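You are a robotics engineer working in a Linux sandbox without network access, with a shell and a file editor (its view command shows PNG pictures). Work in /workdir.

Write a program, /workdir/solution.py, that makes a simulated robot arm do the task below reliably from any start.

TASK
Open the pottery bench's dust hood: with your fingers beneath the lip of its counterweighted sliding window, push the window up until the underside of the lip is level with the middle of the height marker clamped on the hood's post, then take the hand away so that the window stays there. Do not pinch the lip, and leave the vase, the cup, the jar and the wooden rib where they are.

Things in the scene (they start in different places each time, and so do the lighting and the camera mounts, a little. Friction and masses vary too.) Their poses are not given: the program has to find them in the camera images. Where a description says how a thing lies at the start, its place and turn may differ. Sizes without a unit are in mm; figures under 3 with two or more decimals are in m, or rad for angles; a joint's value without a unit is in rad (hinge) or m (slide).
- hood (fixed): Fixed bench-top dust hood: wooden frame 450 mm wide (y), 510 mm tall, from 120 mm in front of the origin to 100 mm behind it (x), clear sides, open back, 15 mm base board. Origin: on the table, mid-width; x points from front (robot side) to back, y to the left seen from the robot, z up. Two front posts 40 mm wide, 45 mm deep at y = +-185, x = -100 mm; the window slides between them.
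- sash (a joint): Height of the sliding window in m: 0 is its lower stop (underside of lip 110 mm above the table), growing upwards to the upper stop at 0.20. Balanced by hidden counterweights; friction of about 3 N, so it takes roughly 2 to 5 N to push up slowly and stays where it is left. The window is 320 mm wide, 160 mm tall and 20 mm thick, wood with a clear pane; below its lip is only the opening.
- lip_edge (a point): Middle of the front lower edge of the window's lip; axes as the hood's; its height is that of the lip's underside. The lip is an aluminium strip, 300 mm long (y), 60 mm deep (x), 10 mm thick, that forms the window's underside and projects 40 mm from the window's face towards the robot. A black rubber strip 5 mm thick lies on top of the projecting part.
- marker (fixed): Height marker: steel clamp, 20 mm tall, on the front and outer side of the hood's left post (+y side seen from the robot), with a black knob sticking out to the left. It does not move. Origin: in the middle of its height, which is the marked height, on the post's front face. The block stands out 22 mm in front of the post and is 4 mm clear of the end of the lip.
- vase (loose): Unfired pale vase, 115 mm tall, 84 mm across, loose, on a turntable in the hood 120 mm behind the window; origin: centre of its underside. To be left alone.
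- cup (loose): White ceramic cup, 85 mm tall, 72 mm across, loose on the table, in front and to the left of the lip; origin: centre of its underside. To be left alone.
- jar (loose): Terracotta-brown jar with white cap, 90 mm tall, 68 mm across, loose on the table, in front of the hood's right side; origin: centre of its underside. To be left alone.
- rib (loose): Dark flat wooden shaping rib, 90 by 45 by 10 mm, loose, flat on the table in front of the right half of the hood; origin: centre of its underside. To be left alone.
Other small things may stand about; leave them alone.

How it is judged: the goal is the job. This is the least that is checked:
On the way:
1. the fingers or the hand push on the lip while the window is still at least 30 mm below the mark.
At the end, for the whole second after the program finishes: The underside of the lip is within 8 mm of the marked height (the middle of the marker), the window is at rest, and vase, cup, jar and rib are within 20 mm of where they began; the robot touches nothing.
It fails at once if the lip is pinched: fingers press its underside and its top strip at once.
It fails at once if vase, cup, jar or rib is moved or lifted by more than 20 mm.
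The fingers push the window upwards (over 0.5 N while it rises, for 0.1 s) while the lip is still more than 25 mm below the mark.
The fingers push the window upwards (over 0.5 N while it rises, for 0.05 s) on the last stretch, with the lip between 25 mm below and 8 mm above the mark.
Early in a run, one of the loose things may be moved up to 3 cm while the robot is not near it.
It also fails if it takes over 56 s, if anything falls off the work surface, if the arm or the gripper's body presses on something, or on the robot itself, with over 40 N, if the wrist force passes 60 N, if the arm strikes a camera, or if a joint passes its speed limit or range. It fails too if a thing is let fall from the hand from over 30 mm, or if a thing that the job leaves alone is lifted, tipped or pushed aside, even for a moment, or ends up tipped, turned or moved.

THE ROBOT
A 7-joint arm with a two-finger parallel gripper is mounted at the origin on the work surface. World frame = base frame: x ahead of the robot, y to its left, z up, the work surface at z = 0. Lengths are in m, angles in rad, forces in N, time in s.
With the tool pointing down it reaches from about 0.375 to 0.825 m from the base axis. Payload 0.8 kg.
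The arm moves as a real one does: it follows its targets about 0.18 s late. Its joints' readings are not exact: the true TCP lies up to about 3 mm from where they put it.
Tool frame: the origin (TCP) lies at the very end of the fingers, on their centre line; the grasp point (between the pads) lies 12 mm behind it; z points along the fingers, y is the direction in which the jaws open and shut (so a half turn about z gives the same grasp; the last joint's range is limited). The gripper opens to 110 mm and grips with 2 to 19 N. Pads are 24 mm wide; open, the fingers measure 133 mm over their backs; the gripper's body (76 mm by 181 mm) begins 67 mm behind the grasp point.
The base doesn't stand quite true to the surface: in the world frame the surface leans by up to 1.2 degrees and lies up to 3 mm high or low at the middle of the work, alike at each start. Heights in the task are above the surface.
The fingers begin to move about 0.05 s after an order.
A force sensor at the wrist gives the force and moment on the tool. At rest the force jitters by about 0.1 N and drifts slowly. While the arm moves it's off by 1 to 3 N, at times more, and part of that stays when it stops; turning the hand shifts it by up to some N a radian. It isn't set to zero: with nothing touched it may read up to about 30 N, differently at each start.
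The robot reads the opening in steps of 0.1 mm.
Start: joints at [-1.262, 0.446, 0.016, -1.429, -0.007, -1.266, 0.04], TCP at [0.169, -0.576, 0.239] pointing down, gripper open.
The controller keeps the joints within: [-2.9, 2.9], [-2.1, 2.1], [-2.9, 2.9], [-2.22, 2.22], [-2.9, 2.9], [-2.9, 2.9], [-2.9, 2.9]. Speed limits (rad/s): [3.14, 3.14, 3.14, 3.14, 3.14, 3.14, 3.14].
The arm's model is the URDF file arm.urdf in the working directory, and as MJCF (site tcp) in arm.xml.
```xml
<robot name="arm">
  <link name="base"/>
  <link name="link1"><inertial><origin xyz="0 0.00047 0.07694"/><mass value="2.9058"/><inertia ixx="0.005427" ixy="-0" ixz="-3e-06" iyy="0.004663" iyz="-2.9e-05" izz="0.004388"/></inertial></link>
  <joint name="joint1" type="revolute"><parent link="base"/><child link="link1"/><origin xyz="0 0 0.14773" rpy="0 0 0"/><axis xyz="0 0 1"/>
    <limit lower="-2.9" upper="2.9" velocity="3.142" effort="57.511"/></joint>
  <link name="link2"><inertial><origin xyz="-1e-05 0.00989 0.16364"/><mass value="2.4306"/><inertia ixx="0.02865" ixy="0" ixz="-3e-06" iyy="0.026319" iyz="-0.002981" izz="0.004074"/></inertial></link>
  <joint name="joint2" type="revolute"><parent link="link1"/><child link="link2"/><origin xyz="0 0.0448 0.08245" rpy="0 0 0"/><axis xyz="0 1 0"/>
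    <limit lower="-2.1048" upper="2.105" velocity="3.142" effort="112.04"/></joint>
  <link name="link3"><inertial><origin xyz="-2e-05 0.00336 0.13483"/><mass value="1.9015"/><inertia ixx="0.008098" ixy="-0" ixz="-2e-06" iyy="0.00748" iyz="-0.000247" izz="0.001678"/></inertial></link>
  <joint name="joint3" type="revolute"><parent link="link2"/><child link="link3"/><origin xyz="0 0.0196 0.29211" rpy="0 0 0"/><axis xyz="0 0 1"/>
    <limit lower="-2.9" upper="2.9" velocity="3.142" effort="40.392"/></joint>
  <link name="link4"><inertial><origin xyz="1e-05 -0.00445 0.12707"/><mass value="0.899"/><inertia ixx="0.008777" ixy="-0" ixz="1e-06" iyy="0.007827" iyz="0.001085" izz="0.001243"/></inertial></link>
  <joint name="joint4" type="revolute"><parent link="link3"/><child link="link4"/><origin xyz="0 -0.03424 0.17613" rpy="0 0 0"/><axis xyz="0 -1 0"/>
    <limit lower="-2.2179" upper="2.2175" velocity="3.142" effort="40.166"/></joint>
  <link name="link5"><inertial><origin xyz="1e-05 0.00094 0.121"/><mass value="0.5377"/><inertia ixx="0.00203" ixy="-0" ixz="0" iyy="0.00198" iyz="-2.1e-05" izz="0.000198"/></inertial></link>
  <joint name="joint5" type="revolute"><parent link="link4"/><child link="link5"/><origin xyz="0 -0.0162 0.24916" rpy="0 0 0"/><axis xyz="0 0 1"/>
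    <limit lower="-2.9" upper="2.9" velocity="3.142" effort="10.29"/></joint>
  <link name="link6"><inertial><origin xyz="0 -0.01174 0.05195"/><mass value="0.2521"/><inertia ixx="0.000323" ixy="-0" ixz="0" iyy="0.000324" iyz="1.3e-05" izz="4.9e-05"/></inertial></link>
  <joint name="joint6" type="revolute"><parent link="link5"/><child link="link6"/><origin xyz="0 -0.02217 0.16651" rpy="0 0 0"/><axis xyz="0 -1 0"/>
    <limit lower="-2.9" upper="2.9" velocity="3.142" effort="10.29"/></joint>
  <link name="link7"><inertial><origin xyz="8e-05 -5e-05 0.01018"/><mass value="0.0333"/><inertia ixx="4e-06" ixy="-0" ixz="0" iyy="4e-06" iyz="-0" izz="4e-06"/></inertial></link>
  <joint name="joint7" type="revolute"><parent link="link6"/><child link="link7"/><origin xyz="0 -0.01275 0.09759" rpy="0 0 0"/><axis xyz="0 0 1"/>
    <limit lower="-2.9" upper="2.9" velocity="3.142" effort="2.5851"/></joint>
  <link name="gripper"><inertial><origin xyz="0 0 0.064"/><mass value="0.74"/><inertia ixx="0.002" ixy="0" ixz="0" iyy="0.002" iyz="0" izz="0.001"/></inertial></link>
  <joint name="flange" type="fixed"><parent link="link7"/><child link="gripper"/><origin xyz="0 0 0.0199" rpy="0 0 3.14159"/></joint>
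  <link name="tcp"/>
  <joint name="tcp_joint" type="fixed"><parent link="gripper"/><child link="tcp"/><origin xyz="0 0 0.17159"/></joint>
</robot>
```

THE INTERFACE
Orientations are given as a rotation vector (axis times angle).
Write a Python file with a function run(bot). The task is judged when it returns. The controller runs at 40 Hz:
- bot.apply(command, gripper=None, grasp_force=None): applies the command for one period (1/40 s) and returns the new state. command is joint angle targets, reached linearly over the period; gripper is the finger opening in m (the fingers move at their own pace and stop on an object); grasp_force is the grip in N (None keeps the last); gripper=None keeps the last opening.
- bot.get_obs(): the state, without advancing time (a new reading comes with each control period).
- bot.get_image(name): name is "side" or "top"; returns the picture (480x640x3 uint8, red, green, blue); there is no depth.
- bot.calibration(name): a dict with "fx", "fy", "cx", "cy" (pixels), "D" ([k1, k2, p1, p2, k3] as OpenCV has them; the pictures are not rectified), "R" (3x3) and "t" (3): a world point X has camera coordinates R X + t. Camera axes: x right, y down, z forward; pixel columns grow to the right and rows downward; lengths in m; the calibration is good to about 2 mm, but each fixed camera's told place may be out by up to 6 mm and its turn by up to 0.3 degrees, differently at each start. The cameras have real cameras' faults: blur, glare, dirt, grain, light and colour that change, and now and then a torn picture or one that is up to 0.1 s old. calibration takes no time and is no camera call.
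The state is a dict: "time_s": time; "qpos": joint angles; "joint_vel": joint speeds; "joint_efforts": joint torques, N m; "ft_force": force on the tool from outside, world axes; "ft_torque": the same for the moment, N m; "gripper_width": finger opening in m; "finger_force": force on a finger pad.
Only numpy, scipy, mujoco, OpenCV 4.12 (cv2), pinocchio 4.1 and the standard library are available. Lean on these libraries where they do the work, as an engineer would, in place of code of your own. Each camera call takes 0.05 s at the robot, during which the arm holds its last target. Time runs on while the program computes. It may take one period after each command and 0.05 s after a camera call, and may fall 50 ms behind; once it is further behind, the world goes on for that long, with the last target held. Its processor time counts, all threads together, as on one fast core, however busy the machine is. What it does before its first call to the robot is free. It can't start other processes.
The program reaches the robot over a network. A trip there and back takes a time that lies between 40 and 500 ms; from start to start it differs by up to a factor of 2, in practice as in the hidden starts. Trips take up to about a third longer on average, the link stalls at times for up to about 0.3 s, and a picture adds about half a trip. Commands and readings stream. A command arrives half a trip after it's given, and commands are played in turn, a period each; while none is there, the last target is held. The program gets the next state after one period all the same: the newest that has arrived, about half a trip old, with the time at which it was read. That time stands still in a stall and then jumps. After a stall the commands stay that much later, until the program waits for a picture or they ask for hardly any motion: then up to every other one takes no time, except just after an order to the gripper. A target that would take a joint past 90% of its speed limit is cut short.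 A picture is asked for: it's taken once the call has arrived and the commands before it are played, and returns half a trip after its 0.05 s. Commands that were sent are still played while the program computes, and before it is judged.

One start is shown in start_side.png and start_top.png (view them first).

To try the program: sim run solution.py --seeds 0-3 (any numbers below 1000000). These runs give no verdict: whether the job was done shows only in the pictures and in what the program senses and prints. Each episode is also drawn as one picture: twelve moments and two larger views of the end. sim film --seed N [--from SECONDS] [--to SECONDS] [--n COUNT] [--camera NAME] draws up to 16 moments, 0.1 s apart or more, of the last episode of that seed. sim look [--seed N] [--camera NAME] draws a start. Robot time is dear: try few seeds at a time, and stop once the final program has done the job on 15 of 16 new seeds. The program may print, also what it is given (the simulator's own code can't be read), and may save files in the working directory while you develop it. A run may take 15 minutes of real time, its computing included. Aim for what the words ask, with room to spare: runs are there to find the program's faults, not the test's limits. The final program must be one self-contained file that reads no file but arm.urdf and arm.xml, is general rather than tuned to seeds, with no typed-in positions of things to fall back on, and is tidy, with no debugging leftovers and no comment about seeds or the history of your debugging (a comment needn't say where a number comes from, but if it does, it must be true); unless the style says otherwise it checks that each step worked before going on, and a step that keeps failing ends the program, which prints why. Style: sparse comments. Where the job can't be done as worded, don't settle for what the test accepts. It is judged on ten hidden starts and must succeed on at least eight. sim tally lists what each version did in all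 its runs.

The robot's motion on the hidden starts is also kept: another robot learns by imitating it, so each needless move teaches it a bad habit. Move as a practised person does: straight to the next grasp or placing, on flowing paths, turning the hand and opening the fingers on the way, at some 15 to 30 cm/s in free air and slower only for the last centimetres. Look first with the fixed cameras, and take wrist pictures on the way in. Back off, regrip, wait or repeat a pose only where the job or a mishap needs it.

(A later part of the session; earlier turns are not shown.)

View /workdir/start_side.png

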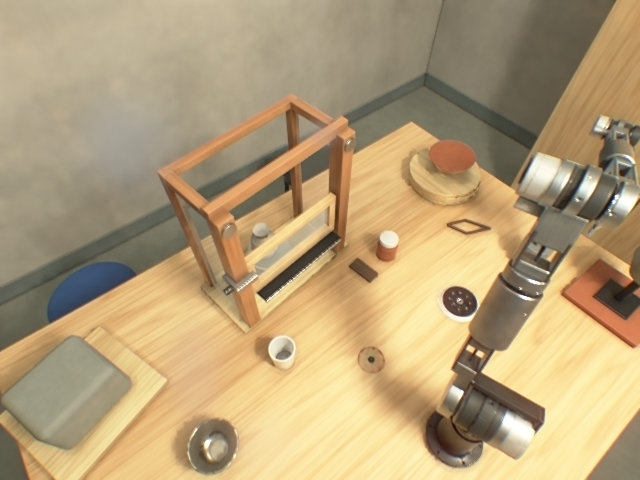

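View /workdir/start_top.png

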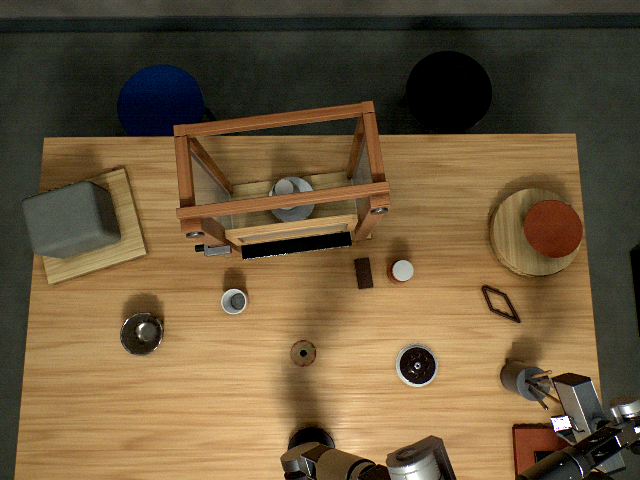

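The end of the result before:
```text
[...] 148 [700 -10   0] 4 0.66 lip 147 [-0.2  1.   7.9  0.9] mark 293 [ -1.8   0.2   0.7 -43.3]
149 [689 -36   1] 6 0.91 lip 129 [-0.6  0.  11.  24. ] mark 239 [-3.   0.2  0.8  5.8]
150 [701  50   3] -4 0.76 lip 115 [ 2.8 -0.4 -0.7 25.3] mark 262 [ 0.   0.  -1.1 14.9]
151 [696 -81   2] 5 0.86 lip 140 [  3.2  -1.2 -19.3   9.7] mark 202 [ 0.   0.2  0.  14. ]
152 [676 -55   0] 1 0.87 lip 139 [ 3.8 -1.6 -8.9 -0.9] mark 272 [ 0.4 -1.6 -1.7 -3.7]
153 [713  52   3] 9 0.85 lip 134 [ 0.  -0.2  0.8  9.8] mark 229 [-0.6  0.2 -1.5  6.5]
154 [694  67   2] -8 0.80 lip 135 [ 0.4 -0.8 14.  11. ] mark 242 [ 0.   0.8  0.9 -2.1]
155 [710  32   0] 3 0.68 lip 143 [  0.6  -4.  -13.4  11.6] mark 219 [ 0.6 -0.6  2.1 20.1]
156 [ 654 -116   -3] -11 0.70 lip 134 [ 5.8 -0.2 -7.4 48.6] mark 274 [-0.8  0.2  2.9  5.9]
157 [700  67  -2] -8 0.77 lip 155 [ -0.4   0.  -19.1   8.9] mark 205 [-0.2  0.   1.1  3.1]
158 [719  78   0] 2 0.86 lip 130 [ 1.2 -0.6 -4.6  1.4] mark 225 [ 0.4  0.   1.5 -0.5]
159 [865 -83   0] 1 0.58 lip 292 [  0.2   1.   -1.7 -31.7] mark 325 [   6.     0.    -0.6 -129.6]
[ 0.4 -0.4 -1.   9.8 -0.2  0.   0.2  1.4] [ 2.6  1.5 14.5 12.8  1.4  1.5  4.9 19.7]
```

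```bash
cd /workdir; python3 -c "
import cv2,numpy as np
cv2.imwrite('dev/b.png',cv2.resize(np.vstack([np.hstack([cv2.imread(f'dev/look/{k}_{n}.png')[50:350,160:490] for k in(159,103,148,139)]) for n in('side','top')]),None,fx=1.4,fy=1.4))"
```

View /workdir/dev/b.png

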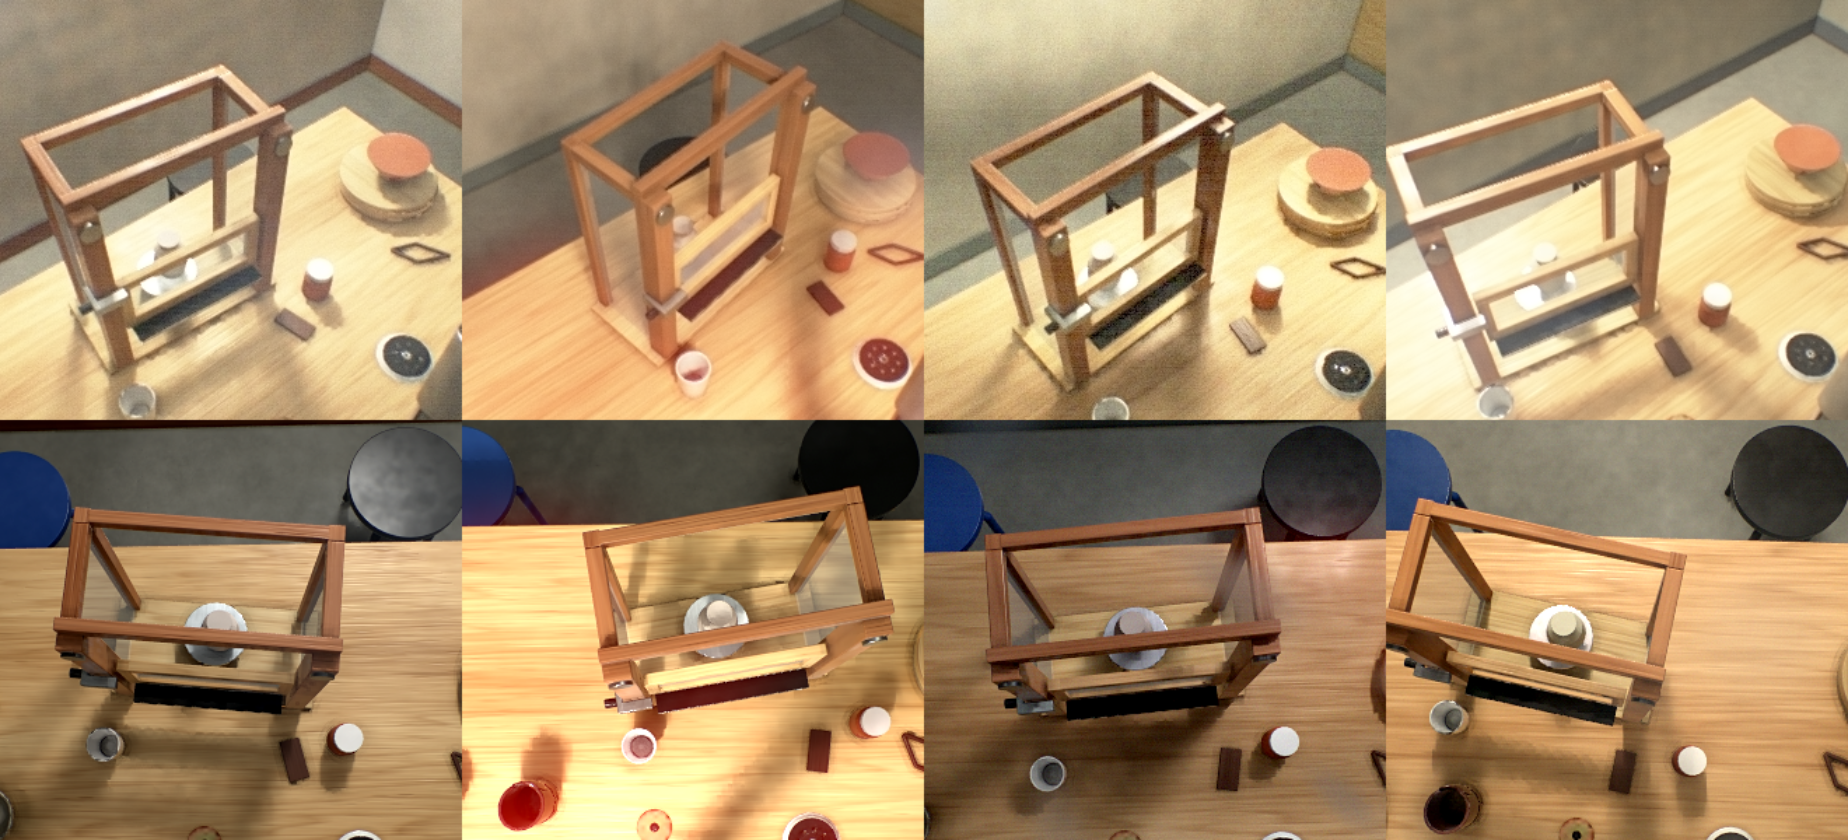

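```bash
cd /workdir; python3 - <<'E'
s=open('solution.py').read()
def sub(a,b):
    global s
    assert s.count(a)==1,a
    s=s.replace(a,b)
def between(a,b,new):
    global s
    i=s.index(a);j=s.index(b,i);s=s[:i]+new+s[j:]
sub('[(-150, 0), (-150, 10), (-110, 15), (-110, 40)]','[(-110, 15), (-110, 39)]')
sub('''def rough_pose(calibration, image):
    """Find the reddish ring of bars at the top of the hood."""''','''def rough_poses(calibration, image):
    """The likeliest places of the reddish ring of bars at the top of the hood."""''')
sub('''    u, v = np.mgrid''','''    redness = np.tanh(30 * cv2.morphologyEx(redness, cv2.MORPH_TOPHAT, np.ones((9, 9))))
    u, v = np.mgrid''')
sub('''    _, x, y, yaw = max(found)
    return np.array([x, y, 0, 0, 0, yaw])''','''    return [np.array([x, y, 0, 0, 0, yaw]) for _, x, y, yaw in sorted(found, reverse=True)[:4]]''')
sub('def fit_frame(calibrations, images):','def fit_frame(calibrations, images, guess):')
sub('rough_pose(calibrations[1], images[1]), np','guess, np')
between('    def misses(p):','        weights = np.conc','''    def residuals(p):
        miss = np.concatenate([((view.project(points) - pixels) * normals).sum(1) * 4 / reach
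                               for view, (points, pixels, normals, _) in zip(views(p), matches)])
''')
between('    share = min(','def patch_colours','''    return fit[:6], views(fit), min(map(share_on_edges, views(fit), images))


def find_frame(calibrations, images):
    for guess in rough_poses(calibrations[1], images[1]):
        pose, views, share = fit_frame(calibrations, images, guess)
        if share > 0.5:
            return pose, views
    return None, None


''')
sub('def fit_frame(','''def share_on_edges(view, image):
    _, offsets, strength = edge_strength(image, view.project(outline(view)), 10, 1)
    return np.mean(strength[:, len(offsets) // 2] > 1.3 * strength.mean(1))


def fit_frame(''')
between('def lip_likeness','def marker_likeness','''def lip_likeness(view, image, heights):
    """A black strip that ends sharply at the window's wood."""
    def colours(x, z):
        return np.log(patch_colours(view, image, heights, x, np.arange(85, 136, 4), z))

    strip = colours([-116, -124, -132, -140, -145], 15)
    step = (colours(-110, [19, 22]) - colours([-112.5, -114.5], 15)) @ LUMA
    in_front = (colours([-152, -155], 0) - strip) @ LUMA
    woodiness = (colours(-110, [22, 28, 34]) - strip) @ [1, 0, -1]
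    return step + in_front + woodiness


''')
sub('(60, 130), LIP_EDGES, LIP_EDGES[1])','(20, 125), LIP_EDGES)')
sub('(0, 125), RAIL','(20, 125), RAIL')
sub('''    profile = ((sample(image, view.project(plane)) @ LUMA) ** GAMMA).mean(0)
''','''    grey = np.minimum(sample(image, view.project(plane)) @ LUMA, 1)
    # Pixels near white stand for more light than they show.
    profile = (grey ** GAMMA + HL * grey ** 30).mean(0)
''')
sub('GAMMA = 2.2\n','GAMMA = 2.2\nimport os;HL=float(os.environ.get("HL",1));BL=float(os.environ.get("BL",3.2));RG=float(os.environ.get("RG",0))\n')
sub('blur = 3.2 * MM','blur = BL * MM')
between('        fitted = basis','    return np.log(np.array(misfit)','''        ridge = np.r_[np.full(1 + len(edges), 1e-6), np.full(lines.shape[1], RG)]
        levels = np.linalg.solve(basis.T @ basis + np.diag(ridge), basis.T @ profile)
        misfit.append(np.mean(profile * (profile - basis @ levels)))
''')
between('def find_height','    for reach in (9','''def find_height(view, image, likeness, misfits):
    """A part's height, and how far two of its features disagree about it."""
    heights = np.arange(95, 325) * MM
    height = heights[likeness(view, image, heights).argmax()]
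''')
sub('misfits(views[0], images[0], heights)','misfits(view, image, heights)')
between('            pose, self.views, share','        raise Failure("the hood, its','''            pose, views = find_frame(calibrations, images)
            if pose is None:
                continue
            self.axes, self.origin = hood_frame(pose)
            self.view, image = views[0], images[0]
            self.lip, lip_doubt = find_height(self.view, image, lip_likeness, lip_misfits)
            self.mark, mark_doubt = find_height(self.view, image, marker_likeness, marker_misfits)
            if max(lip_doubt, mark_doubt) < MOST_DOUBT and self.mark > self.lip:
                return
''')
between('            images = [picture(self.bot','                return (mark','''            image = picture(self.bot, "side")
            self.lip, doubt = find_height(self.view, image, lip_likeness, lip_misfits)
            mark, _ = find_height(self.view, image, marker_likeness, marker_misfits)
            if doubt < MOST_DOUBT and abs(mark - self.mark) < TOLERANCE:
''')
sub('TOLERANCE = 5 * MM\n','TOLERANCE = 5 * MM\nMOST_DOUBT = 7 * MM\n')
open('solution.py','w').write(s)
s=open('dev/off2.py').read()
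sub("p,V,sh=fit_frame([d['cal'][n] for n in('side','top')],ims)","""if k not in C:C[k]=fit_frame([d['cal'][n] for n in('side','top')],ims,rough_poses(d['cal']['top'],ims[1])[0])
    p,V,sh=C[k]""")
s=s.replace('find_height(V,ims','find_height(V[0],ims[0]').replace("T=[];","import os;C=pickle.load(open('dev/fits.pkl','rb')) if os.path.exists('dev/fits.pkl') else {};T=[];")+"pickle.dump(C,open('dev/fits.pkl','wb'))\n"
open('dev/off2.py','w').write(s)
E
export OPENBLAS_NUM_THREADS=1; python3 dev/off2.py; for HL in 0 0.5 1; do for BL in 2.6 3.2; do for RG in 0 0.3; do echo $HL $BL $RG $(HL=$HL BL=$BL RG=$RG python3 dev/off2.py | tail -1) & done; done; wait; done
```

```text
3 [ 701 -108    0] 2 0.83 lip 133 [  0.2  -2.4  -5.7 -12.7] mark 240 [ 0.8 -0.2 -1.5 -4.5]
5 [751  31  -5] -6 0.76 lip 106 [-0.6  2.2 -3.7 -1.7] mark 230 [-0.4  0.4  0.   2. ]
7 [745  58  -2] -7 0.88 lip 131 [ 0.4 -1.4 -3.   0. ] mark 200 [ 0.6 -2.6 -2.1 -0.1]
101 [760  26   5] 2 0.72 lip 132 [-0.8  0.8 -5.7  2.3] mark 263 [-0.2  0.2  1.8  2.8]
103 [ 669 -119    1] 9 0.60 lip 127 [-0.6  0.6 -3.  56. ] mark 229 [-6.  0.  0. 21.]
104 [740  72   3] -10 0.62 lip 136 [ 0.  -5.4 -3.6 23.4] mark 263 [ 0.2 -0.4  0.   7. ]
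108 [718  -3   0] -4 0.72 lip 126 [ 0.2 -3.8 -6.6 -8.6] mark 240 [ 0.2 -3.8 -3.  -8. ]
111 [ 663 -103    3] 4 0.63 lip 115 [ 0.  -0.8 -3.3 64.7] mark 265 [-0.8  0.4 -3.  27. ]
112 [714  74   0] -12 0.89 lip 120 [ 0.  -4.  -5.7 13.3] mark 266 [ 0.2 -2.4 -1.5  7.5]
113 [ 693 -120    0] 2 0.59 lip 92 [-0.8  2.6  2.7  6.7] mark 234 [-0.4  0.4 -2.7 15.3]
114 [ 690 -124    0] 6 0.64 lip 138 [ 0.  -3.2 -2.4 56.6] mark 237 [-2.6  0.2  0.9 13.9]
115 [718  27   0] 8 0.86 lip 118 [ 0.2 -3.6 -2.7 23.3] mark 251 [ 0.2 -3.4 -4.5  6.5]
116 [685  95   4] 12 0.79 lip 118 [ 0.2 -2.8 -3.  44. ] mark 225 [-1.  -0.2 -1.2 25.8]
117 [ 746 -134    3] -4 0.83 lip 115 [ 0.2 -1.2 -5.4 27.6] mark 255 [ 0.2  0.  -0.9  5.1]
123 [716 -64   2] -8 0.73 lip 134 [ 0.  -2.  -0.3 -9.3] mark 272 [3.  0.  5.7 4.7]
127 [682 -58   0] 11 0.78 lip 117 [ 0.2 -1.6 -8.4 32.6] mark 277 [ 0.  -2.6 -2.7 -7.7]
135 [716 -38   0] 12 0.78 lip 136 [  0.6  -3.   -3.6 -16.6] mark 272 [-0.8  0.4  0.6 -9.4]
136 [688 -91   1] -3 0.57 lip 111 [ 0.2 -0.4 -2.4 22.6] mark 275 [ -0.4   0.    0.  -10. ]
138 [720  28   5] 11 0.82 lip 112 [  0.4  -1.4  -5.1 -13.1] mark 252 [ 0.2 -0.2 -0.6  3.4]
139 [675  72  -2] -11 0.81 lip 134 [ 0.4 -0.8 -3.3 12.7] mark 259 [ 0.6 -2.8 -2.7 -3.7]
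140 [714  79   0] -7 0.81 lip 116 [ 0.2 -3.8  0.6 17.6] mark 238 [-0.8  0.2  2.4 16.4]
142 [689 -74  -2] 12 0.51 lip 120 [ 0.2 -2.6 -3.3 61.7] mark 222 [-0.2  0.6  0.3 35.3]
143 [723 104   2] 4 0.53 lip 112 [-0.2  3.6 -3.9 29.1] mark 225 [0.2 0.  0.9 8.9]
145 [684 -49  -6] -7 0.77 lip 115 [ 0.6 -2.8 -3.  17. ] mark 223 [-0.4  0.4  2.1 24.1]
146 [751  29  -1] -4 0.78 lip 112 [ 0.2 -1.4 -2.4  0.6] mark 210 [ 2.6 -0.2  1.2  6.2]
149 [689 -36   1] 6 0.85 lip 130 [ 0.2 -0.4 -4.5  3.5] mark 239 [-3.2  0.   0.6  5.6]
150 [701  50   3] -4 0.82 lip 112 [-1.2  2.  -3.3 22.7] mark 262 [ 0.  -0.2 -1.2 14.8]
151 [696 -81   2] 5 0.79 lip 121 [ 0.  -2.  -6.9 19.1] mark 202 [ 0.   0.2  0.  14. ]
155 [712  33   1] 4 0.81 lip 118 [ 0.  -0.4 -6.3  5.7] mark 217 [ 0.2 -0.4  1.5 15.5]
159 [705  -6   0] -5 0.83 lip 114 [ 0.2 -1.2 -5.5 20.5] mark 278 [ 0.4 -1.6  1.2 -7.8]
[ 0.2 -0.8 -3.   2.1 -0.2  0.   0.3  1.6] [ 0.4  1.6  1.9 20.3  1.2  0.9  1.8 11.5]
0 2.6 0 [ 0.2 -0.6 -2.9 2.3 -0.2 0. 0.3 1.3] [ 0.7 1.5 1.8 20.2 1.1 1.3 1.9 11.6]
0 3.2 0.3 [ 0.2 -0.6 -3. 2.3 -0.2 0. 0.3 1.5] [ 0.4 1.7 1.9 20.3 1.2 1.4 2. 11.5]
0 3.2 0 [ 0.2 -0.6 -3. 2.3 -0.2 0. 0.3 1.5] [ 0.4 1.7 1.9 20.3 1.2 1.4 2. 11.6]
0 2.6 0.3 [ 0.2 -0.6 -2.9 2.3 -0.2 0.1 0.3 1.3] [ 0.7 1.5 1.8 20.2 1.1 1.3 1.9 11.6]
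0.5 2.6 0 [ 0.2 -0.8 -3. 2.1 -0.2 0. 0.3 1.5] [ 0.6 1.5 1.8 20.3 1.1 0.9 1.8 11.6]
0.5 3.2 0.3 [ 0.2 -0.9 -3. 2.1 -0.2 0. 0.3 1.5] [ 0.4 1.6 1.9 20.3 1.2 1.1 1.9 11.5]
0.5 2.6 0.3 [ 0.2 -0.8 -3. 2.1 -0.2 0. 0.3 1.5] [ 0.6 1.5 1.8 20.3 1.1 0.9 1.9 11.6]
0.5 3.2 0 [ 0.2 -0.9 -3. 2.1 -0.1 0. 0.5 1.6] [ 0.4 1.6 1.9 20.3 1.2 1.1 1.9 11.5]
1 3.2 0.3 [ 0.2 -0.8 -3. 2.1 -0.2 0. 0.3 1.6] [ 0.4 1.6 1.9 20.3 1.2 0.9 1.8 11.5]
1 3.2 0 [ 0.2 -0.8 -3. 2.1 -0.2 0. 0.3 1.6] [ 0.4 1.6 1.9 20.3 1.2 0.9 1.8 11.5]
1 2.6 0 [ 0.2 -0.8 -3. 2.1 -0.2 0. 0.3 1.6] [ 0.6 1.5 1.9 20.3 1.1 0.8 1.8 11.5]
1 2.6 0.3 [ 0.2 -0.8 -3. 2.1 -0.2 0. 0.3 1.6] [ 0.6 1.5 1.9 20.3 1.1 0.8 1.8 11.5]
```

```bash
cd /workdir; cat > dev/ed.py <<'E'
s=open('solution.py').read()
def sub(a,b):
    global s
    assert s.count(a)==1,a
    s=s.replace(a,b)
def between(a,b,new):
    global s
    i=s.index(a);j=s.index(b,i);s=s[:i]+new+s[j:]
def save():open('solution.py','w').write(s)
E
PYTHONPATH=dev python3 - <<'E'
from ed import *
between('import os;HL','LUMA =','')
sub('HL * grey','grey');sub('BL * MM','2.8 * MM')
between('        ridge =','    return np.log(np.array(misfit)','''        fitted = basis @ np.linalg.lstsq(basis, profile, rcond=None)[0]
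        misfit.append(np.mean((profile - fitted) ** 2))
''')
between('def find_frame','def patch_colours','''def find_frame(calibrations, images):
    fits = []
    for guess in rough_poses(calibrations[1], images[1]):
        fits.append(fit_frame(calibrations, images, guess))
        if fits[-1][2] > 0.65:
            break
    return max(fits, key=lambda fit: fit[2])


''')
sub('''pose, views = find_frame(calibrations, images)
            if pose is None:''','''pose, views, share = find_frame(calibrations, images)
            if share < 0.48:''')
sub('np.array([40, 12, 40])','TURN_WEIGHTS')
sub('jacobian, np.eye(7),','jacobian, np.diag(POSTURE_WEIGHTS),')
sub('error, posture - q,','error, POSTURE_WEIGHTS * (posture - q),')
sub('JOINT_LIMITS = ','POSTURE_WEIGHTS = np.array([1, 0.1, 1, 0.1, 1, 1, 1])\nTURN_WEIGHTS = np.array([40, 12, 40])\nJOINT_LIMITS = ')
save()
E
export OPENBLAS_NUM_THREADS=1; python3 dev/off2.py | tail -1
sed -i 's/itertools.product((.68,.78),(-.12,.12),(-15,15))/itertools.product((.66,.77),(-.14,.14),(-13,13)),(.66,0,0),(.66,0,-8),(.7,.07,-10)/; s/^for i in range(0,len(Q)-1,6)/for i in range(0,len(Q)-1,6) if len(sys.argv)<2 else ()/; s/^class B:/exec(" ".join(sys.argv[1:]))\nclass B:/' dev/plan.py
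for a in "pass" "TURN_WEIGHTS[:]=6,8,20" "POSTURE[2]=-1.3" "TURN_WEIGHTS[:]=6,8,20;POSTURE[2]=-1.3"; do echo $a; python3 dev/plan.py "$a"; done
```

View /workdir/dev/a.png

```text
[ 0.2 -0.8 -3.   2.1 -0.2  0.   0.3  1.6] [ 0.5  1.6  1.9 20.3  1.2  0.9  1.8 11.6]
pass
0.66 -0.14 -13 T 5.2 cpu 0.03 slant 51 44 fingerclr 27 bodyx -160 bodyz 94 vmax 1.59 amax 8.8 q4 -2.166 [2.35 1.61 2.01 0.89 2.63 1.23 2.41] [ 0.88  0.86 -1.59 -2.02  1.67 -0.86 -1.21]
0.66 -0.14 13 T 5.0 cpu 0.02 slant 45 45 fingerclr 24 bodyx -163 bodyz 88 vmax 1.60 amax 6.0 q4 -2.091 [1.65 0.97 1.46 0.88 2.28 0.39 2.78] [ 0.36  0.64 -1.28 -1.88  1.55 -1.16 -1.77]
0.66 0.14 -13 T 8.1 cpu 0.03 slant 45 44 fingerclr 13 bodyx -163 bodyz 88 vmax 3.25 amax 47.1 q4 -2.147 [3.66 3.42 4.01 0.98 4.06 3.07 4.58] [ 1.17  0.3  -0.78 -1.95  2.44  0.44 -1.87]
0.66 0.14 13 T 5.8 cpu 0.03 slant 51 44 fingerclr 27 bodyx -160 bodyz 94 vmax 1.59 amax 6.0 q4 -2.166 [2.73 1.81 1.92 0.91 2.66 1.08 2.58] [ 1.27  0.82 -1.56 -2.02  1.67 -0.85 -1.27]
0.77 -0.14 -13 T 5.4 cpu 0.03 slant 45 44 fingerclr 24 bodyx -163 bodyz 88 vmax 1.57 amax 6.0 q4 -2.012 [2.12 1.19 1.56 0.84 2.73 1.16 2.36] [ 0.73  0.86 -1.38 -1.77  1.58 -0.74 -1.04]
0.77 -0.14 13 T 5.3 cpu 0.02 slant 45 45 fingerclr 24 bodyx -163 bodyz 88 vmax 1.59 amax 6.4 q4 -1.862 [1.57 0.97 1.31 0.73 2.26 0.37 2.48] [ 0.3   0.77 -1.18 -1.65  1.6  -1.14 -1.61]
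0.77 0.14 -13 T 7.1 cpu 0.02 slant 45 44 fingerclr 24 bodyx -163 bodyz 88 vmax 1.62 amax 19.2 q4 -2.143 [3.52 2.59 2.91 1.11 2.73 2.34 3.04] [ 0.74  0.39 -0.45 -1.75  2.5   0.42 -2.03]
0.77 0.14 13 T 6.0 cpu 0.02 slant 45 44 fingerclr 24 bodyx -163 bodyz 88 vmax 1.51 amax 5.1 q4 -2.017 [2.35 1.28 1.51 1.   2.74 1.05 2.61] [ 1.    0.77 -1.29 -1.77  1.57 -0.75 -1.2 ]
0.66 0 0 T 5.5 cpu 0.03 slant 54 45 fingerclr 27 bodyx -158 bodyz 97 vmax 1.60 amax 8.6 q4 -2.171 [2.56 1.66 2.   0.87 2.54 1.07 2.38] [ 1.11  0.85 -1.61 -2.05  1.67 -0.88 -1.25]
0.66 0 -8 T 5.9 cpu 0.03 slant 52 44 fingerclr 26 bodyx -159 bodyz 95 vmax 1.61 amax 12.8 q4 -2.170 [2.71 1.9  2.3  0.88 2.68 1.37 2.35] [ 1.21  0.94 -1.65 -2.04  1.62 -0.79 -0.97]
0.7 0.07 -10 T 6.5 cpu 0.03 slant 45 43 fingerclr 25 bodyx -163 bodyz 88 vmax 1.61 amax 14.4 q4 -2.146 [3.06 2.48 2.85 0.89 2.85 2.46 2.87] [ 0.81  0.24 -0.63 -1.99  2.46  0.26 -2.12]
0.72 0 0 T 5.6 cpu 0.03 slant 45 44 fingerclr 25 bodyx -163 bodyz 88 vmax 1.59 amax 6.0 q4 -2.141 [2.51 1.49 1.77 0.95 2.84 1.31 2.61] [ 0.99  0.79 -1.45 -1.92  1.62 -0.77 -1.2 ]
TURN_WEIGHTS[:]=6,8,20
0.66 -0.14 -13 T 5.2 cpu 0.03 slant 52 44 fingerclr 26 bodyx -159 bodyz 94 vmax 1.58 amax 7.5 q4 -2.153 [2.35 1.58 1.87 0.85 2.55 0.97 2.46] [ 0.88  0.78 -1.54 -2.02  1.66 -0.79 -1.24]
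0.66 -0.14 13 T 5.0 cpu 0.02 slant 45 44 fingerclr 24 bodyx -163 bodyz 88 vmax 1.59 amax 6.4 q4 -2.091 [1.64 0.99 1.44 0.87 2.28 0.37 2.76] [ 0.35  0.63 -1.27 -1.89  1.55 -1.16 -1.78]
0.66 0.14 -13 T 7.4 cpu 0.03 slant 45 44 fingerclr 16 bodyx -163 bodyz 88 vmax 1.94 amax 27.9 q4 -2.144 [3.31 3.08 2.81 0.91 2.68 2.8  3.57] [ 1.19  0.3  -0.8  -1.95  2.42  0.42 -1.85]
0.66 0.14 13 T 5.8 cpu 0.03 slant 52 44 fingerclr 28 bodyx -159 bodyz 95 vmax 1.43 amax 5.2 q4 -2.153 [2.7  1.77 1.82 0.86 2.52 1.   2.56] [ 1.27  0.73 -1.51 -2.02  1.65 -0.78 -1.3 ]
0.77 -0.14 -13 T 5.4 cpu 0.02 slant 45 43 fingerclr 24 bodyx -162 bodyz 88 vmax 1.42 amax 5.0 q4 -2.013 [2.1  1.18 1.49 0.84 2.7  1.1  2.27] [ 0.71  0.82 -1.34 -1.78  1.6  -0.72 -1.09]
0.77 -0.14 13 T 5.2 cpu 0.02 slant 45 44 fingerclr 24 bodyx -163 bodyz 88 vmax 1.54 amax 5.6 q4 -1.862 [1.57 0.98 1.31 0.69 2.26 0.33 2.47] [ 0.29  0.77 -1.18 -1.66  1.6  -1.13 -1.62]
0.77 0.14 -13 T 6.6 cpu 0.02 slant 45 43 fingerclr 24 bodyx -163 bodyz 88 vmax 1.61 amax 17.2 q4 -2.135 [2.71 1.77 1.72 1.09 2.53 2.21 2.37] [ 0.77  0.4  -0.49 -1.75  2.47  0.41 -1.99]
0.77 0.14 13 T 6.0 cpu 0.02 slant 45 43 fingerclr 24 bodyx -163 bodyz 88 vmax 1.31 amax 4.2 q4 -2.036 [2.33 1.28 1.45 1.   2.67 0.97 2.52] [ 0.98  0.74 -1.25 -1.78  1.59 -0.74 -1.24]
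0.66 0 0 T 5.5 cpu 0.03 slant 55 44 fingerclr 27 bodyx -157 bodyz 98 vmax 1.55 amax 6.1 q4 -2.157 [2.53 1.65 1.85 0.83 2.41 0.93 2.37] [ 1.11  0.76 -1.56 -2.05  1.65 -0.8  -1.27]
0.66 0 -8 T 5.5 cpu 0.03 slant 51 44 fingerclr 26 bodyx -156 bodyz 89 vmax 1.53 amax 6.0 q4 -2.154 [2.83 1.96 2.14 0.83 2.51 1.27 2.6 ] [ 1.23  0.83 -1.58 -2.05  1.6  -0.68 -1.01]
0.7 0.07 -10 T 6.5 cpu 0.03 slant 45 42 fingerclr 24 bodyx -163 bodyz 88 vmax 1.70 amax 23.8 q4 -2.143 [3.04 2.48 2.51 0.87 2.73 2.47 3.03] [ 0.88  0.26 -0.7  -1.98  2.39  0.25 -2.02]
0.72 0 0 T 5.6 cpu 0.03 slant 46 43 fingerclr 26 bodyx -162 bodyz 89 vmax 1.50 amax 5.3 q4 -2.134 [2.46 1.42 1.67 0.92 2.78 1.16 2.59] [ 0.98  0.73 -1.4  -1.93  1.63 -0.73 -1.25]
POSTURE[2]=-1.3
0.66 -0.14 -13 T 5.2 cpu 0.03 slant 51 45 fingerclr 26 bodyx -160 bodyz 94 vmax 1.59 amax 9.5 q4 -2.166 [2.32 1.53 2.03 0.89 2.62 1.1  2.35] [ 0.87  0.9  -1.62 -2.02  1.69 -0.91 -1.21]
0.66 -0.14 13 T 5.0 cpu 0.02 slant 45 45 fingerclr 24 bodyx -163 bodyz 88 vmax 1.60 amax 5.8 q4 -2.088 [1.66 0.99 1.55 0.88 2.3  0.3  2.72] [ 0.38  0.72 -1.36 -1.88  1.61 -1.25 -1.78]
0.66 0.14 -13 T 8.1 cpu 0.03 slant 45 44 fingerclr 18 bodyx -163 bodyz 88 vmax 3.21 amax 37.8 q4 -2.147 [3.64 3.33 3.97 0.98 4.03 3.   4.51] [ 1.18  0.3  -0.79 -1.95  2.45  0.44 -1.88]
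0.66 0.14 13 T 5.8 cpu 0.03 slant 51 45 fingerclr 27 bodyx -160 bodyz 94 vmax 1.59 amax 5.7 q4 -2.166 [2.71 1.72 1.94 0.92 2.67 0.96 2.53] [ 1.26  0.86 -1.59 -2.02  1.69 -0.91 -1.27]
0.77 -0.14 -13 T 5.4 cpu 0.02 slant 45 44 fingerclr 24 bodyx -163 bodyz 88 vmax 1.58 amax 6.3 q4 -2.007 [2.14 1.19 1.63 0.83 2.69 0.95 2.16] [ 0.73  0.92 -1.44 -1.77  1.63 -0.81 -1.04]
0.77 -0.14 13 T 5.3 cpu 0.02 slant 45 45 fingerclr 24 bodyx -163 bodyz 88 vmax 1.60 amax 6.2 q4 -1.857 [1.59 1.01 1.41 0.73 2.3  0.27 2.42] [ 0.32  0.85 -1.28 -1.65  1.67 -1.22 -1.61]
0.77 0.14 -13 T 7.1 cpu 0.02 slant 45 44 fingerclr 24 bodyx -163 bodyz 88 vmax 1.62 amax 19.2 q4 -2.143 [3.5  2.6  2.88 1.11 2.74 2.34 3.05] [ 0.75  0.4  -0.47 -1.75  2.51  0.42 -2.04]
0.77 0.14 13 T 6.0 cpu 0.02 slant 45 44 fingerclr 24 bodyx -163 bodyz 88 vmax 1.57 amax 5.4 q4 -2.008 [2.38 1.3  1.59 0.97 2.72 0.84 2.43] [ 1.01  0.85 -1.37 -1.77  1.63 -0.84 -1.2 ]
0.66 0 0 T 5.5 cpu 0.03 slant 54 45 fingerclr 27 bodyx -158 bodyz 97 vmax 1.60 amax 7.9 q4 -2.171 [2.54 1.59 2.02 0.88 2.54 0.97 2.35] [ 1.09  0.89 -1.64 -2.05  1.69 -0.92 -1.25]
0.66 0 -8 T 5.8 cpu 0.03 slant 52 45 fingerclr 26 bodyx -159 bodyz 95 vmax 1.59 amax 10.5 q4 -2.170 [2.69 1.82 2.28 0.88 2.68 1.23 2.31] [ 1.2   0.97 -1.67 -2.04  1.63 -0.83 -0.98]
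0.7 0.07 -10 T 6.4 cpu 0.03 slant 45 43 fingerclr 25 bodyx -163 bodyz 88 vmax 1.61 amax 14.5 q4 -2.142 [3.04 2.44 2.82 0.88 2.89 2.39 2.8 ] [ 0.81  0.24 -0.63 -1.99  2.44  0.26 -2.1 ]
0.72 0 0 T 5.6 cpu 0.03 slant 45 44 fingerclr 25 bodyx -163 bodyz 88 vmax 1.59 amax 6.3 q4 -2.140 [2.46 1.41 1.81 0.96 2.81 1.07 2.45] [ 0.99  0.85 -1.5  -1.92  1.66 -0.84 -1.2 ]
TURN_WEIGHTS[:]=6,8,20;POSTURE[2]=-1.3
0.66 -0.14 -13 T 5.2 cpu 0.03 slant 52 44 fingerclr 26 bodyx -159 bodyz 94 vmax 1.59 amax 7.3 q4 -2.153 [2.32 1.5  1.89 0.85 2.54 0.86 2.4 ] [ 0.88  0.84 -1.58 -2.02  1.68 -0.85 -1.24]
0.66 -0.14 13 T 5.0 cpu 0.02 slant 45 44 fingerclr 24 bodyx -163 bodyz 88 vmax 1.59 amax 6.5 q4 -2.088 [1.66 1.01 1.53 0.86 2.3  0.32 2.7 ] [ 0.37  0.71 -1.35 -1.88  1.61 -1.25 -1.79]
0.66 0.14 -13 T 7.4 cpu 0.03 slant 45 44 fingerclr 15 bodyx -163 bodyz 88 vmax 1.95 amax 28.7 q4 -2.143 [3.31 3.09 2.81 0.9  2.67 2.78 3.57] [ 1.2   0.3  -0.81 -1.95  2.43  0.41 -1.85]
0.66 0.14 13 T 5.8 cpu 0.03 slant 52 44 fingerclr 28 bodyx -160 bodyz 95 vmax 1.51 amax 5.4 q4 -2.153 [2.67 1.68 1.85 0.86 2.52 0.87 2.5 ] [ 1.26  0.79 -1.55 -2.02  1.68 -0.85 -1.3 ]
0.77 -0.14 -13 T 5.4 cpu 0.02 slant 45 44 fingerclr 24 bodyx -162 bodyz 88 vmax 1.45 amax 5.3 q4 -2.007 [2.12 1.19 1.59 0.84 2.65 0.9  2.11] [ 0.72  0.89 -1.41 -1.77  1.64 -0.8  -1.08]
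0.77 -0.14 13 T 5.2 cpu 0.02 slant 45 44 fingerclr 24 bodyx -163 bodyz 88 vmax 1.58 amax 5.9 q4 -1.858 [1.59 1.02 1.4  0.69 2.3  0.27 2.4 ] [ 0.32  0.84 -1.27 -1.65  1.67 -1.22 -1.62]
0.77 0.14 -13 T 6.5 cpu 0.02 slant 45 43 fingerclr 24 bodyx -163 bodyz 88 vmax 1.61 amax 17.5 q4 -2.134 [2.68 1.76 1.7  1.09 2.53 2.19 2.36] [ 0.78  0.41 -0.5  -1.75  2.48  0.4  -1.99]
0.77 0.14 13 T 6.0 cpu 0.02 slant 45 44 fingerclr 24 bodyx -163 bodyz 88 vmax 1.36 amax 4.4 q4 -2.015 [2.36 1.31 1.55 0.98 2.65 0.79 2.36] [ 1.    0.82 -1.35 -1.77  1.65 -0.83 -1.23]
0.66 0 0 T 5.5 cpu 0.03 slant 55 44 fingerclr 27 bodyx -157 bodyz 98 vmax 1.58 amax 6.1 q4 -2.157 [2.51 1.58 1.88 0.84 2.41 0.83 2.34] [ 1.1   0.82 -1.59 -2.05  1.68 -0.86 -1.27]
0.66 0 -8 T 5.5 cpu 0.03 slant 51 44 fingerclr 26 bodyx -156 bodyz 89 vmax 1.48 amax 6.3 q4 -2.154 [2.79 1.87 2.13 0.83 2.5  1.14 2.53] [ 1.22  0.88 -1.61 -2.04  1.62 -0.74 -1.01]
0.7 0.07 -10 T 6.3 cpu 0.03 slant 45 42 fingerclr 24 bodyx -163 bodyz 88 vmax 1.64 amax 20.5 q4 -2.141 [2.98 2.45 2.47 0.87 2.7  2.3  2.82] [ 0.9   0.27 -0.71 -1.99  2.36  0.25 -1.99]
0.72 0 0 T 5.6 cpu 0.02 slant 46 44 fingerclr 25 bodyx -163 bodyz 88 vmax 1.54 amax 5.5 q4 -2.133 [2.43 1.37 1.74 0.94 2.75 0.95 2.44] [ 0.98  0.81 -1.47 -1.92  1.67 -0.82 -1.24]
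```

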